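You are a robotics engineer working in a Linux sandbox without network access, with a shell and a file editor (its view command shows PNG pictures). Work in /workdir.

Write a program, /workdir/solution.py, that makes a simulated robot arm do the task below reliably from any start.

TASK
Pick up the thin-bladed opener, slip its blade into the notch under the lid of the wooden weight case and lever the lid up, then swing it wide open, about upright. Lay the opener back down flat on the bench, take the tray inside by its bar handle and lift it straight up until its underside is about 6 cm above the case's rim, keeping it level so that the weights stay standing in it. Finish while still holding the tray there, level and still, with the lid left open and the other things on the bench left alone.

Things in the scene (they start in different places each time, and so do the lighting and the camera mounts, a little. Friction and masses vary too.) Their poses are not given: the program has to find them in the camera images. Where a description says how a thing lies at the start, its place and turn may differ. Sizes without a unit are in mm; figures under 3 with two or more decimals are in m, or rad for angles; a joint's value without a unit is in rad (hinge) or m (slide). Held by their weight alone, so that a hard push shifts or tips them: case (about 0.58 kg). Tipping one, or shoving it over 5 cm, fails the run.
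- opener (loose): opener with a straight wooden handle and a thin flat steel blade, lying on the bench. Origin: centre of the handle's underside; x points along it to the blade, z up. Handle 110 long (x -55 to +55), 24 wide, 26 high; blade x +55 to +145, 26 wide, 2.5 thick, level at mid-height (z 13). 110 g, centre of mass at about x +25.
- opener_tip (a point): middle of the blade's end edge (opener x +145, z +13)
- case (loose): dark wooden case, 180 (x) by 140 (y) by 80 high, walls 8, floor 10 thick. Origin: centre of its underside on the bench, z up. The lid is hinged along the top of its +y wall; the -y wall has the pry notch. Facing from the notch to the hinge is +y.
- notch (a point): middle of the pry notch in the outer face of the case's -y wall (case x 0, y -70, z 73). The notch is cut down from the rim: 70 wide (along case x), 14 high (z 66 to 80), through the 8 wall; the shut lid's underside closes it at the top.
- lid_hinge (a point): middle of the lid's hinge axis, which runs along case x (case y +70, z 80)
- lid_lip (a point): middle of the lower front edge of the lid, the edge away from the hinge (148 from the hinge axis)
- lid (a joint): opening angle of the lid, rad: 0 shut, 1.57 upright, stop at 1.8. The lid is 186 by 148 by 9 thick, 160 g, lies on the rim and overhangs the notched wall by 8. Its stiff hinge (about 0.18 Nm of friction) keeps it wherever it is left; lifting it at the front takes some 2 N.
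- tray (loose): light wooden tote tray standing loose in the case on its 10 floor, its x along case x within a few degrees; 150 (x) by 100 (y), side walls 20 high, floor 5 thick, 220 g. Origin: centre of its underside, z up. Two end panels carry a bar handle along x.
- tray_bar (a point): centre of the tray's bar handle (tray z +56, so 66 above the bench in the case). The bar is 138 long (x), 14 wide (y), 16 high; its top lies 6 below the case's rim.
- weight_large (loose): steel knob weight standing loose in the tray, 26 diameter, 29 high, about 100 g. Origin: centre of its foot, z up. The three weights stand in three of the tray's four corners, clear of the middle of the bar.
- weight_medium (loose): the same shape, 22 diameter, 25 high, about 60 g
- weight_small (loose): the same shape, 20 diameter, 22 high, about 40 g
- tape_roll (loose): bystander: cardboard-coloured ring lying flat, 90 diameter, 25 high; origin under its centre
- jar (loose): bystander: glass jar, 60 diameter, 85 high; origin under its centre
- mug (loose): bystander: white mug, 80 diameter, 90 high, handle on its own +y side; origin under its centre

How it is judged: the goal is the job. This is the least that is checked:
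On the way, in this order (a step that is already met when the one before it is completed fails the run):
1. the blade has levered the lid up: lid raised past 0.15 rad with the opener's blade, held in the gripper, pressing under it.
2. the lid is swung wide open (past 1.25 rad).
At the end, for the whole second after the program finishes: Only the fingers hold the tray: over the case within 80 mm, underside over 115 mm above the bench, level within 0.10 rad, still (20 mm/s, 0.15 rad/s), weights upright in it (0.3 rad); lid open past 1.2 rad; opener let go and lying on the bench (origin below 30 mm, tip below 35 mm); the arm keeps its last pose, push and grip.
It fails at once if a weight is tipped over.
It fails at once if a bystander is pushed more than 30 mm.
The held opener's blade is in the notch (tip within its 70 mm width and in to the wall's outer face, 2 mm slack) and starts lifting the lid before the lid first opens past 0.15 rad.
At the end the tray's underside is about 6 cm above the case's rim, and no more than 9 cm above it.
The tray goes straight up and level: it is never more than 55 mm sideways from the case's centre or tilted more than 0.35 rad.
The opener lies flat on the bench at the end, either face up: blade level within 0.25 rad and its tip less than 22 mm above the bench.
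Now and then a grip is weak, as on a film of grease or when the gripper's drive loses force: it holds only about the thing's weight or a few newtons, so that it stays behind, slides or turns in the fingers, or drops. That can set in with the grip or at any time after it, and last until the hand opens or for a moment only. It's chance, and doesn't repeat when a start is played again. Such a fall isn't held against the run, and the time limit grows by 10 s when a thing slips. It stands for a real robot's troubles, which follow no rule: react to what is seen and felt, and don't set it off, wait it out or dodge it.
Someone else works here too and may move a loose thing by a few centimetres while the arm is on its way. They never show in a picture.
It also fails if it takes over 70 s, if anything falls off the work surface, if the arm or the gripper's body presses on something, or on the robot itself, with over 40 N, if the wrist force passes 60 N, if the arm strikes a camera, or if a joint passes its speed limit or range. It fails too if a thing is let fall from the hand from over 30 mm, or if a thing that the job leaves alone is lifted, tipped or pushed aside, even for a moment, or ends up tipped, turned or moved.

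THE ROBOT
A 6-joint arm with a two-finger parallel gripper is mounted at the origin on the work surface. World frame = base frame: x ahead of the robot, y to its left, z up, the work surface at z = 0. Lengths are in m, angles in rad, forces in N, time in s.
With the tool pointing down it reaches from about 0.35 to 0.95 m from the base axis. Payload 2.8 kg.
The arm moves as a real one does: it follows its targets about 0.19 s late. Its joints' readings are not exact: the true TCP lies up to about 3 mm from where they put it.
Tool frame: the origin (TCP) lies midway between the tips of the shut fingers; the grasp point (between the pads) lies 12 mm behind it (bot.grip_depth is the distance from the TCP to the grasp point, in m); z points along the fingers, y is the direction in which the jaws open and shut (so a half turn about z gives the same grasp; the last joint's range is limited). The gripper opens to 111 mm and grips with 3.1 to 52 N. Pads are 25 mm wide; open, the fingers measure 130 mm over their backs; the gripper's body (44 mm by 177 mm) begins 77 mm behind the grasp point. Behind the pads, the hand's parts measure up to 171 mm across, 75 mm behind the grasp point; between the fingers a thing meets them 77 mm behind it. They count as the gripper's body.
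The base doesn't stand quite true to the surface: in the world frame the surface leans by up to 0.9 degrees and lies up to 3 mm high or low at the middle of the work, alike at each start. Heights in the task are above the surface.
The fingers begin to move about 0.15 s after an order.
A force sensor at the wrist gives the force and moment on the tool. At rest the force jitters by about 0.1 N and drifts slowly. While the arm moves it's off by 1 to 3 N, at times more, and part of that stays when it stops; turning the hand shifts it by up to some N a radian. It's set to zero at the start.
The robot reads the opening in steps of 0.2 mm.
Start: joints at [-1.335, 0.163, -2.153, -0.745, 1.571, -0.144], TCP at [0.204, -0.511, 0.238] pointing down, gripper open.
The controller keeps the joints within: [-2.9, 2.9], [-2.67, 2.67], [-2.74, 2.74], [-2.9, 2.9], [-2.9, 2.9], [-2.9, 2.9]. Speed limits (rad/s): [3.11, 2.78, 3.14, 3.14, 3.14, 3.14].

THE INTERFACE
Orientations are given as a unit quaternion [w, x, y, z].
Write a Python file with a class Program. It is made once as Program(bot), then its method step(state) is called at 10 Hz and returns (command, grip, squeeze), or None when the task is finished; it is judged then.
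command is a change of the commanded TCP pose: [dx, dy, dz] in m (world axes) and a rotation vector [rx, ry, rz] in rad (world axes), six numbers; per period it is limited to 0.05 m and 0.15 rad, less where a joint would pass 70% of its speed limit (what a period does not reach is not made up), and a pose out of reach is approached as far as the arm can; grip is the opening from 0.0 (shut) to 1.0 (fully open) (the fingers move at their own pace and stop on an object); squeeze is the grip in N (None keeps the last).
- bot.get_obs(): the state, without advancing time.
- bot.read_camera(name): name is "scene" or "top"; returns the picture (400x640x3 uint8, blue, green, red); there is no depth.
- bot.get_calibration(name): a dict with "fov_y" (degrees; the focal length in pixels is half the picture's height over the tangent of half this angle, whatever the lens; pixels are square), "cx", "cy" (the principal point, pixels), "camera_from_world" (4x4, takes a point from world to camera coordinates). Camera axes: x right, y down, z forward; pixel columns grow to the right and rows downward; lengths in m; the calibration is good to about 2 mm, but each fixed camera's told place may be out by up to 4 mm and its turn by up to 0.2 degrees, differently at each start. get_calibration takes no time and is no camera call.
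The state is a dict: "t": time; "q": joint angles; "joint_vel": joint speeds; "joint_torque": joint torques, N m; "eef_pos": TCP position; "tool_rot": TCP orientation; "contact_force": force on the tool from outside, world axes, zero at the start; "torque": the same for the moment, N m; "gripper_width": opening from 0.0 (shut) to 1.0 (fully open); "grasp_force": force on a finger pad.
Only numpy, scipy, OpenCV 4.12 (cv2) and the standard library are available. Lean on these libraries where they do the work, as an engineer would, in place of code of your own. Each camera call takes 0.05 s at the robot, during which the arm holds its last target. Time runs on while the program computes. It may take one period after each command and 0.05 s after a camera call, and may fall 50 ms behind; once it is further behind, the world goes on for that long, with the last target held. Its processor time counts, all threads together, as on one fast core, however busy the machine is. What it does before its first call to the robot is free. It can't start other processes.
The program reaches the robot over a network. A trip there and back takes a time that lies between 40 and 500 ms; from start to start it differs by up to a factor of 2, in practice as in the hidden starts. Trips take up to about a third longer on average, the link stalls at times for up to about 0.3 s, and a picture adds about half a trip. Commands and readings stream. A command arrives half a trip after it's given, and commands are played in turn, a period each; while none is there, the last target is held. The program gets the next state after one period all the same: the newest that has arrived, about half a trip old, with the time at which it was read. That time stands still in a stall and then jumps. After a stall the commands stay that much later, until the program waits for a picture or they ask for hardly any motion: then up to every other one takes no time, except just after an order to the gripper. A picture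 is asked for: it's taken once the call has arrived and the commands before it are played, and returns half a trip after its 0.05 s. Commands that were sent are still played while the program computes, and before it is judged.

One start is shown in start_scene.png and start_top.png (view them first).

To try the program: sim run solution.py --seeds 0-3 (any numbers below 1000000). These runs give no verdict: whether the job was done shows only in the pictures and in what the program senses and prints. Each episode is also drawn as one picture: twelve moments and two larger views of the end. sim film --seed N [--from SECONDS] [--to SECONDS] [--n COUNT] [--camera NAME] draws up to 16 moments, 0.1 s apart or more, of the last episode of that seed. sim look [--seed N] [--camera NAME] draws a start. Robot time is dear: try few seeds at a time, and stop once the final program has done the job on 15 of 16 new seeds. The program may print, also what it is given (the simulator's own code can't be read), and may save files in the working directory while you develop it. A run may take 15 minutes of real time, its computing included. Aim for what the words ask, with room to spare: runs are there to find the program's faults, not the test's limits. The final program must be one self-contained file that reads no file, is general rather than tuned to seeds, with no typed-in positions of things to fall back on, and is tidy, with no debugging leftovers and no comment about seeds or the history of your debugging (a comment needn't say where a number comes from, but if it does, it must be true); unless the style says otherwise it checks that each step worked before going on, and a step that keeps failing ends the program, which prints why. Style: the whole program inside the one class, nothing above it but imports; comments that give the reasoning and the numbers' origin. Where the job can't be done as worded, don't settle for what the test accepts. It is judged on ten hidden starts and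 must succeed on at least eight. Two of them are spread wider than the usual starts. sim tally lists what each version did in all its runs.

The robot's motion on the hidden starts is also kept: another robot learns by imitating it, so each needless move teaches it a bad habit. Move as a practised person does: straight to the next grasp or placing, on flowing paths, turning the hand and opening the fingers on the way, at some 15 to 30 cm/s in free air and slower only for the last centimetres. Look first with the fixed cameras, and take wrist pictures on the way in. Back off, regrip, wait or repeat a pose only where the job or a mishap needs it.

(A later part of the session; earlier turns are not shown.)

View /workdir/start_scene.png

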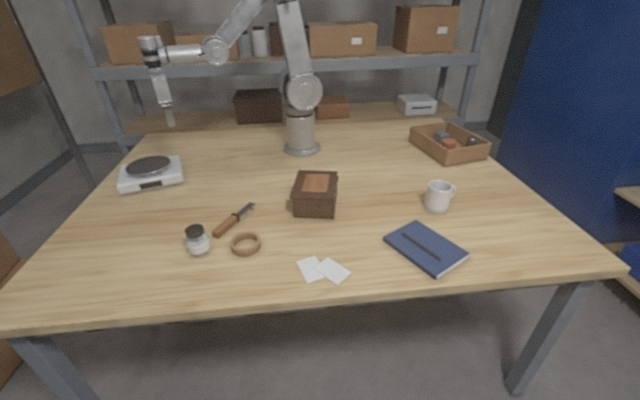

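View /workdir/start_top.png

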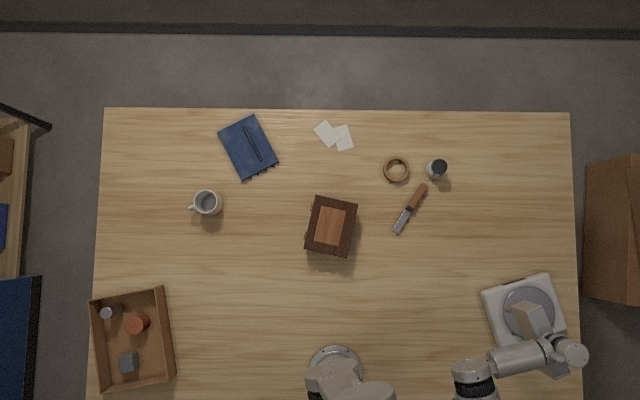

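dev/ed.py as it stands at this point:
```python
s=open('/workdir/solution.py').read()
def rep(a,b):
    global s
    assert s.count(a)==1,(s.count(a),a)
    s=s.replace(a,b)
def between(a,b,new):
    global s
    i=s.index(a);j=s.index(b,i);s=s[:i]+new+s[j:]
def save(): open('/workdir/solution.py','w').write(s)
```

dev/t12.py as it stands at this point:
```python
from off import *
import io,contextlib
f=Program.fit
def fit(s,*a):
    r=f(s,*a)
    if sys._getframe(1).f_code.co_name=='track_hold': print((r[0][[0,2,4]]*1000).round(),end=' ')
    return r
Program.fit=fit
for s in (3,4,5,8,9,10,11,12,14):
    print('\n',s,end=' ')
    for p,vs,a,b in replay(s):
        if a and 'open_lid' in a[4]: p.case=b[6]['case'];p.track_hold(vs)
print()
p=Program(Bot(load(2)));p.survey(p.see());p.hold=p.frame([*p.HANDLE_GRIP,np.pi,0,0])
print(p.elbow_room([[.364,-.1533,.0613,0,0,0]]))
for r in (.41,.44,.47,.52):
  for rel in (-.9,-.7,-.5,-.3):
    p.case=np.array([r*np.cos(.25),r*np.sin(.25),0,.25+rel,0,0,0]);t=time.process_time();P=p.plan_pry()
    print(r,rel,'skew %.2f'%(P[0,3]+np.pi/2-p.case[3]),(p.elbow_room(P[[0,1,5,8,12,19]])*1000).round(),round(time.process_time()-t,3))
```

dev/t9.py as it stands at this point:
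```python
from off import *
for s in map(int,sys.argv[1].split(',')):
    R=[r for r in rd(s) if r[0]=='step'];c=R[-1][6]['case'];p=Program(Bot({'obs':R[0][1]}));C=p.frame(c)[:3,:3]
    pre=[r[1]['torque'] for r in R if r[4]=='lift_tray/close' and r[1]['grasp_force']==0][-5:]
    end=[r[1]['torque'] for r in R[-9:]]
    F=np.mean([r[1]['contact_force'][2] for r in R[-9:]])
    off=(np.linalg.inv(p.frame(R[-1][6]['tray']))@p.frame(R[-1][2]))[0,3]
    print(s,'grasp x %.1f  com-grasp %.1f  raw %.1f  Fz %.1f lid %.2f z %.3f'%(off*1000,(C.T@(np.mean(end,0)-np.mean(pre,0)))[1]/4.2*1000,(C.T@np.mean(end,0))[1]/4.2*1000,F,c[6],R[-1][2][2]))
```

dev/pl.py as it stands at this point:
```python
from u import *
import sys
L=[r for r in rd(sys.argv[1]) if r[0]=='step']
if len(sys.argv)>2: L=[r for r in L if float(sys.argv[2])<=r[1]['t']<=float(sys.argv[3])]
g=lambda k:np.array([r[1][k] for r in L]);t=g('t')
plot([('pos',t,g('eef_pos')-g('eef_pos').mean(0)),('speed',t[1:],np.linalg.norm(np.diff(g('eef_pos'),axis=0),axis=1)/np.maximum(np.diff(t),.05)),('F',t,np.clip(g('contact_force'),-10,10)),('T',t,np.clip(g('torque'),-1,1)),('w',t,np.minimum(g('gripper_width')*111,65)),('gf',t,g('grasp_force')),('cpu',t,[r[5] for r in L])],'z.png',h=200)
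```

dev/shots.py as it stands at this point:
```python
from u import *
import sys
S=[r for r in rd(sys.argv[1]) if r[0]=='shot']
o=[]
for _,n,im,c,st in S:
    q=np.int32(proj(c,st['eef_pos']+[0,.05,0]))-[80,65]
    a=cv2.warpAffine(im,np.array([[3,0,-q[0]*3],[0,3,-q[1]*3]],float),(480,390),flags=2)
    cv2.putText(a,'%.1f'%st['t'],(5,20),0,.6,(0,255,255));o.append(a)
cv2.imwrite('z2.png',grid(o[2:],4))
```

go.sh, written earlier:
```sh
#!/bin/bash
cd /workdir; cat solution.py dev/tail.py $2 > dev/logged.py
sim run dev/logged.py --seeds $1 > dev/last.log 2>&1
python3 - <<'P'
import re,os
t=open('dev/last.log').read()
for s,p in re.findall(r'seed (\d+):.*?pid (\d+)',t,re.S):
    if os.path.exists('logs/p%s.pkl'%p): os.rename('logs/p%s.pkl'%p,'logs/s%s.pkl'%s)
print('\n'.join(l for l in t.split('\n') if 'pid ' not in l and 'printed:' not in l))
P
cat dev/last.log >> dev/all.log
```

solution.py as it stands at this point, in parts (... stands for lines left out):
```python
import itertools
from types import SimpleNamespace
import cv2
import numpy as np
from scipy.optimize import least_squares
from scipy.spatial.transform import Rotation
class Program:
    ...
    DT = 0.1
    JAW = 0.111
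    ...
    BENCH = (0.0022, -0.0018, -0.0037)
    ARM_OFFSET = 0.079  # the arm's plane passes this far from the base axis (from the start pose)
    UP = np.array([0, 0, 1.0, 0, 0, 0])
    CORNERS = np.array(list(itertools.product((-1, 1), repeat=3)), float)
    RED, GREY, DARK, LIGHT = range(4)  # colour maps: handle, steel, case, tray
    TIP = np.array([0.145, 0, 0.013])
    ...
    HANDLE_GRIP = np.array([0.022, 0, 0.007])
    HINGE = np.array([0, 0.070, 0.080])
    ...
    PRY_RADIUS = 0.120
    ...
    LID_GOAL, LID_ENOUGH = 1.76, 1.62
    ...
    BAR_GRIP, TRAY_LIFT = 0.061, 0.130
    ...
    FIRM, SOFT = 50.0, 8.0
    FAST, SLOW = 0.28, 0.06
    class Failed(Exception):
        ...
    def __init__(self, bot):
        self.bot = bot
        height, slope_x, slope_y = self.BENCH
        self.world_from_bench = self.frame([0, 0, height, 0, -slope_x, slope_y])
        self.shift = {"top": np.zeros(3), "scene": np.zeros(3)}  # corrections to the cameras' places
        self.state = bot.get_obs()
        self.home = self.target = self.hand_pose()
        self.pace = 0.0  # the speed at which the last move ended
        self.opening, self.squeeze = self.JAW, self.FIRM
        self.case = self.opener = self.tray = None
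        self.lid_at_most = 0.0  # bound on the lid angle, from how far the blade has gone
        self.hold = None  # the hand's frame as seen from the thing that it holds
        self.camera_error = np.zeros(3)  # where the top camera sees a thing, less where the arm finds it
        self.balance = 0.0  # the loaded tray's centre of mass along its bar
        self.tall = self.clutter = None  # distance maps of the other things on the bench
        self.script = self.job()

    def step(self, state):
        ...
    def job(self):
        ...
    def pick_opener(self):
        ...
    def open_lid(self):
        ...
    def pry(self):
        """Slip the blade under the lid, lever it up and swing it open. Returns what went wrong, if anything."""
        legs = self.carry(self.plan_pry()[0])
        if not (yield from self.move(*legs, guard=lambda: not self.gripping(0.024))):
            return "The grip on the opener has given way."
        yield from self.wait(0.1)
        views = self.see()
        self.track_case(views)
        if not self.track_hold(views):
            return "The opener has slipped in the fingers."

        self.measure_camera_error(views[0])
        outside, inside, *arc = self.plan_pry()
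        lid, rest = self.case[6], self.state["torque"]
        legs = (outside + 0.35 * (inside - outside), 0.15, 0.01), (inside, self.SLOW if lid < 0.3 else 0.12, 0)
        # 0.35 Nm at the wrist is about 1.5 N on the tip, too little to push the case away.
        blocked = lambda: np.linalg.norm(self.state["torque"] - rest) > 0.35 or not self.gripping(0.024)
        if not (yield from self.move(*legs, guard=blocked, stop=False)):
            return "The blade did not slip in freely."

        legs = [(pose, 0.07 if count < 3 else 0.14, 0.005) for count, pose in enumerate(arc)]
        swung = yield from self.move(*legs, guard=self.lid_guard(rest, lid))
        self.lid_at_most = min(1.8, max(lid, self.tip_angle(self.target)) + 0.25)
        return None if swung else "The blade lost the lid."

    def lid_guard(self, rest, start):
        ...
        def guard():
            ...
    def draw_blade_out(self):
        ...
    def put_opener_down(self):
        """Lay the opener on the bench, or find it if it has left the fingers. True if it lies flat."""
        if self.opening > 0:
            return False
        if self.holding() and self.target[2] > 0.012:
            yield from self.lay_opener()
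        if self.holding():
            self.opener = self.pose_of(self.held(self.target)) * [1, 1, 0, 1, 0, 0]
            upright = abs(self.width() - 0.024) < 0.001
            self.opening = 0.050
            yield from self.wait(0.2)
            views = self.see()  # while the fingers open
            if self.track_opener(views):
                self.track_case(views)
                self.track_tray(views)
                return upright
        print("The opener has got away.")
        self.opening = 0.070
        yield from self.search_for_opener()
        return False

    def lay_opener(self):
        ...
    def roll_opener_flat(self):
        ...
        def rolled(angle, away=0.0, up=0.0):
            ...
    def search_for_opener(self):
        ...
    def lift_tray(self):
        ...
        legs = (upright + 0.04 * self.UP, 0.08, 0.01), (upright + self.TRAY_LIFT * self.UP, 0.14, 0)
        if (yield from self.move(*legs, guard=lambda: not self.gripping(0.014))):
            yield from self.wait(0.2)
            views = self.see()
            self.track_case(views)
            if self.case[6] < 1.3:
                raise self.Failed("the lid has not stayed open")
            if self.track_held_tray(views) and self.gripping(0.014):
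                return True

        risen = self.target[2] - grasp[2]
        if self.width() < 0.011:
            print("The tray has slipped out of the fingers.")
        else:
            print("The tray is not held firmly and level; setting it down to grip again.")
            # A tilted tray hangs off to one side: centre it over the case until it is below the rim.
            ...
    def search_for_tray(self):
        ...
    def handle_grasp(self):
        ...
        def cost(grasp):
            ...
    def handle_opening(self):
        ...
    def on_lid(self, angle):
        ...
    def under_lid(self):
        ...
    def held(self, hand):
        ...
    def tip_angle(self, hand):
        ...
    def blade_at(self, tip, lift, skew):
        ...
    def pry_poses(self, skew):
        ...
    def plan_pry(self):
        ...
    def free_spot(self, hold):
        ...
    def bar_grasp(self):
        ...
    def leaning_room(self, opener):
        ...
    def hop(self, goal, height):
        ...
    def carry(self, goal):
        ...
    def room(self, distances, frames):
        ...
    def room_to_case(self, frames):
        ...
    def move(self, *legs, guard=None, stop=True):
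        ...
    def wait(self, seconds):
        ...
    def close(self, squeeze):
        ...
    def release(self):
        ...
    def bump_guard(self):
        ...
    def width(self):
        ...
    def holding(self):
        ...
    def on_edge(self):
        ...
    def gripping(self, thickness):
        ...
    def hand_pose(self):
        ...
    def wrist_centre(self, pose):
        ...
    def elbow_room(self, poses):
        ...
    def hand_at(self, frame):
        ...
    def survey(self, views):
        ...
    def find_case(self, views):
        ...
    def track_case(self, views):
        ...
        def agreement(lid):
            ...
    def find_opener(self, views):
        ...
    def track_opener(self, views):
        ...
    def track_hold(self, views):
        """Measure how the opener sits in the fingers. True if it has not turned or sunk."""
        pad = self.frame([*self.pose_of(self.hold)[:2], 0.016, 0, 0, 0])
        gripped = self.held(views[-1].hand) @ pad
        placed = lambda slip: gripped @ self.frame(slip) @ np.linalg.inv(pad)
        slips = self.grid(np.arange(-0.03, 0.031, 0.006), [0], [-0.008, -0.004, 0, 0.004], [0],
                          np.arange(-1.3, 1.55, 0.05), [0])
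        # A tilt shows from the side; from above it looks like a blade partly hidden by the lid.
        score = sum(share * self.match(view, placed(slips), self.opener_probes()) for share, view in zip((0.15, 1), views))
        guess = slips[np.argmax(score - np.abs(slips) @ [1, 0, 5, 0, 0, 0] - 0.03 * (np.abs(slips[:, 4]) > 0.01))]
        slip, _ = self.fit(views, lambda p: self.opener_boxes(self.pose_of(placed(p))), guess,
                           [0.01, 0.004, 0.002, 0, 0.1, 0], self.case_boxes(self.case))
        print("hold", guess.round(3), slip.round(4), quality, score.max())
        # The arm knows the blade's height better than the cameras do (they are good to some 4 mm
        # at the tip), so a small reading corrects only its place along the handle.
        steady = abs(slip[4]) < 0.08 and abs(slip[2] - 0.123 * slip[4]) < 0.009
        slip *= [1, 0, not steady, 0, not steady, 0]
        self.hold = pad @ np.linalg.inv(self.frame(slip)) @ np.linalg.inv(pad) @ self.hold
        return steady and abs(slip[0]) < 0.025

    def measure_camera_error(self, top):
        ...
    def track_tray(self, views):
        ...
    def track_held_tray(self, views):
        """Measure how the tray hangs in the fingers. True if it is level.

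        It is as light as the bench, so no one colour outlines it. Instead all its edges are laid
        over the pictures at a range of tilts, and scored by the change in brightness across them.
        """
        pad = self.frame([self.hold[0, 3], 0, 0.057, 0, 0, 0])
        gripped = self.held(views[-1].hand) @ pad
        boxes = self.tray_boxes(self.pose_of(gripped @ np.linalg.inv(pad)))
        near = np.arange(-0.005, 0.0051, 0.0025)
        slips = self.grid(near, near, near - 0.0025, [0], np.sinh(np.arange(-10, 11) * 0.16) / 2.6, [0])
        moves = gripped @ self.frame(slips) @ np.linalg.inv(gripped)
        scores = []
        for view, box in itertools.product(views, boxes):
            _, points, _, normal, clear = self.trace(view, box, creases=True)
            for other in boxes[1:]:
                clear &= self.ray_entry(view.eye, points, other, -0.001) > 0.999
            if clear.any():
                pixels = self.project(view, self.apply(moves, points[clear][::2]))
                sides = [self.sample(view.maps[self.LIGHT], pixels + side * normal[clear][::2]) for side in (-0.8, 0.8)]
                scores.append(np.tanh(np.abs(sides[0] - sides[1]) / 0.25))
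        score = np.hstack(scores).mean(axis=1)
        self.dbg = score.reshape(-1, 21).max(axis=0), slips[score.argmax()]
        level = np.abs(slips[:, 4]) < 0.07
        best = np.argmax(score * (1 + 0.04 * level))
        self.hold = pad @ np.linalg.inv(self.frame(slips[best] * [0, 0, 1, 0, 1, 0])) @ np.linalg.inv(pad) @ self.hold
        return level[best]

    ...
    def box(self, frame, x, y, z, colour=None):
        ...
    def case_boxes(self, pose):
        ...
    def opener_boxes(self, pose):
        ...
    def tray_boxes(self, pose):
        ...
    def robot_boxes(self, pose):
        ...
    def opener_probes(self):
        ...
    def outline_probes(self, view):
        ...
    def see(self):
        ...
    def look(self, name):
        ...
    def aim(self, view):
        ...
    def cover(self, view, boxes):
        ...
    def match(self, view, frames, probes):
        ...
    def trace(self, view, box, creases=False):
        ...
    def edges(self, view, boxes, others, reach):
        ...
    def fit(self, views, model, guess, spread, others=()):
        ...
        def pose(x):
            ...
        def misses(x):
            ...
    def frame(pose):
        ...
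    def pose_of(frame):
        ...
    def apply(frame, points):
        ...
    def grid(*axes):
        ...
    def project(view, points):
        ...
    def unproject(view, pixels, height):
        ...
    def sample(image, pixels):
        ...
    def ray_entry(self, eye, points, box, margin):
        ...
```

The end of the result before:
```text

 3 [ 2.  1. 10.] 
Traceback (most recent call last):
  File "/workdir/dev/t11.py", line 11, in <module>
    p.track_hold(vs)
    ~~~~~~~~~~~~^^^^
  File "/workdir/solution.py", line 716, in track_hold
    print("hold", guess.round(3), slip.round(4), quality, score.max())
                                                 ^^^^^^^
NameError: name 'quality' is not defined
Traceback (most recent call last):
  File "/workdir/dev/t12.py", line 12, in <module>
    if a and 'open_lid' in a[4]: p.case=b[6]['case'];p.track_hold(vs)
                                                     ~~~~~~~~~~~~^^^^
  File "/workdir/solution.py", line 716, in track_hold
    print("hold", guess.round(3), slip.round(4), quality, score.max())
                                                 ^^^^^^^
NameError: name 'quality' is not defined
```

```bash
cd /workdir/dev; python3 - <<'E'
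import ed,re
s=ed.s
s=s.replace("upright = abs(self.width() - 0.024) < 0.001","flat = abs(self.width() - 0.024) < 0.001").replace("return upright","return flat")
s=re.sub(r'\n *print\("(case|opener|track opener|hold|tray|balance)",.*','',s)
s=re.sub(r'\n *self\.dbg = .*','',s)
ed.s=s;ed.save()
E
python3 t12.py; grep -n "print(" ../solution.py
```

```text

 3 [ 2.  1. 10.] [ -1.   2. 262.] [ 1.  1. 19.] [ -1.   1. -13.] 
 4 [-2. -1. 11.] [ -3.   0. 887.] [-3.  4. 14.] [ 2.  1. 50.] 
 5 [-2. -2. -4.] [ 2. -1. 37.] 
 8 [ 8. -1. 46.] [-7.  8. 52.] 
 9 [ 4. -0. -3.] [   -9.     0. -1540.] [-2.  1. 48.] [ 1. -1. 24.] 
 10 [ 2. -2. 15.] [ -4.  -9. -25.] 
 11 [-4. -1. 46.] [  4.   3. -29.] 
 12 [ 2. -2. 22.] [-0. -1. 30.] 
 14 [ -7.   1. -12.] [ -5.   1. 506.] [-3.  2. 22.] [-5.  0. 78.] 
[0.]
0.41 -0.9 skew 0.50 [-69. -42. -34. -19. -22. -22.] 0.059
0.41 -0.7 skew 0.50 [-21.  -8.   8.  20.  10.  -9.] 0.058
0.41 -0.5 skew 0.40 [15. 14. 34. 41. 31.  6.] 0.036
0.41 -0.3 skew 0.15 [33. 19. 34. 38. 36. 23.] 0.012
0.44 -0.9 skew 0.50 [-44. -14.  -8.   6.   3.   6.] 0.05
0.44 -0.7 skew 0.50 [ 4. 20. 35. 45. 36. 18.] 0.039
0.44 -0.5 skew 0.15 [11. 12. 18. 25. 29. 33.] 0.008
0.44 -0.3 skew 0.00 [41. 28. 35. 38. 45. 50.] 0.006
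0.47 -0.9 skew 0.50 [-17.  15.  19.  32.  29.  34.] 0.021
0.47 -0.7 skew 0.30 [ 6. 24. 27. 37. 39. 46.] 0.008
0.47 -0.5 skew 0.00 [18. 21. 19. 25. 38. 61.] 0.002
0.47 -0.3 skew 0.00 [67. 56. 62. 65. 71. 77.] 0.002
0.52 -0.9 skew 0.40 [15. 50. 48. 61. 64. 82.] 0.012
0.52 -0.7 skew -0.00 [14. 35. 23. 32. 53. 94.] 0.002
0.52 -0.5 skew 0.00 [ 63.  69.  65.  71.  83. 109.] 0.002
0.52 -0.3 skew 0.00 [112. 104. 108. 110. 116. 124.] 0.002
75:            print("Stopped:", why)
101:                print("Done: the lid is open, the opener lies on the bench and the tray is held up.")
123:            print("The fingers met something on the way to the handle.")
137:            print(trouble)
212:        print("The opener has got away.")
242:        print("The opener lies on its side.")
290:            print("The hand met something on the way to the bar.")
299:            print("The grip on the bar is not sound.")
319:            print("The tray has slipped out of the fingers.")
321:            print("The tray is not held firmly and level; setting it down to grip again.")
```

```bash
cd /workdir/dev; python3 - <<'E'
from ed import *
rep("        steady = abs(slip[4]) < 0.08 and abs(slip[2] - 0.123 * slip[4]) < 0.009\n","        steady = abs(slip[4]) < 0.09 * self.doubt and abs(slip[2] - 0.123 * slip[4]) < 0.010 * self.doubt\n")
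rep('''            return "The opener has slipped in the fingers."''','''            self.doubt += 1
            return "The opener has slipped in the fingers."''')
rep("        self.tall = self.clutter = None","        # A misread picture would be misread again after a fresh grip, whereas slips seldom repeat:\n        # so each slip that is only seen, not felt, makes the next one need plainer evidence.\n        self.doubt = 1\n        self.tall = self.clutter = None")
rep("(1 + 0.04 * level)","(1 + 0.04 * self.doubt * level)")
rep('''            if self.track_held_tray(views) and self.gripping(0.014):
                return True
''','''            if not self.track_held_tray(views):
                self.doubt += 1
            elif self.gripping(0.014):
                return True
''')
save()
E
cat > skew.py <<'E'
    def plan_pry(s):
        return s.pry_poses(0.5 if s.case[3] < -0.3 else -0.4)
E
./go.sh 15,19 dev/skew.py; python3 t9.py 15,19; python3 pl.py 19; python3 shots.py 19
```

View /workdir/dev/z.png

```text
seed 15: ran (19.94 s, 0.27 s of it while the program computed)
  peaks (forces smoothed over 0.04 s; joint_speed as a share of its limit): {'wrist_N': 4.9, 'joint_speed': 0.4}
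    hold [  2.   1. -23.] q0.63
    hold [ 1.  1. 23.] q0.73
    Done: the lid is open, the opener lies on the bench and the tray is held up.
seed 19: ran (19.48 s, 0.25 s of it while the program computed)
  peaks (forces smoothed over 0.04 s; joint_speed as a share of its limit): {'wrist_N': 9.68, 'joint_speed': 0.42}
    hold [  4.   3. -39.] q0.63
    hold [ 2.  3. 60.] q0.63
    Done: the lid is open, the opener lies on the bench and the tray is held up.
seed 15 drawn, picture: /workdir/pics/film_43_15.png
seed 19 drawn, picture: /workdir/pics/film_43_19.png
2 run

15 grasp x -1.1  com-grasp 1.3  raw -4.0  Fz -3.5 lid 1.77 z 0.191
19 grasp x 4.9  com-grasp 1.8  raw 0.7  Fz -5.7 lid 1.77 z 0.191
```

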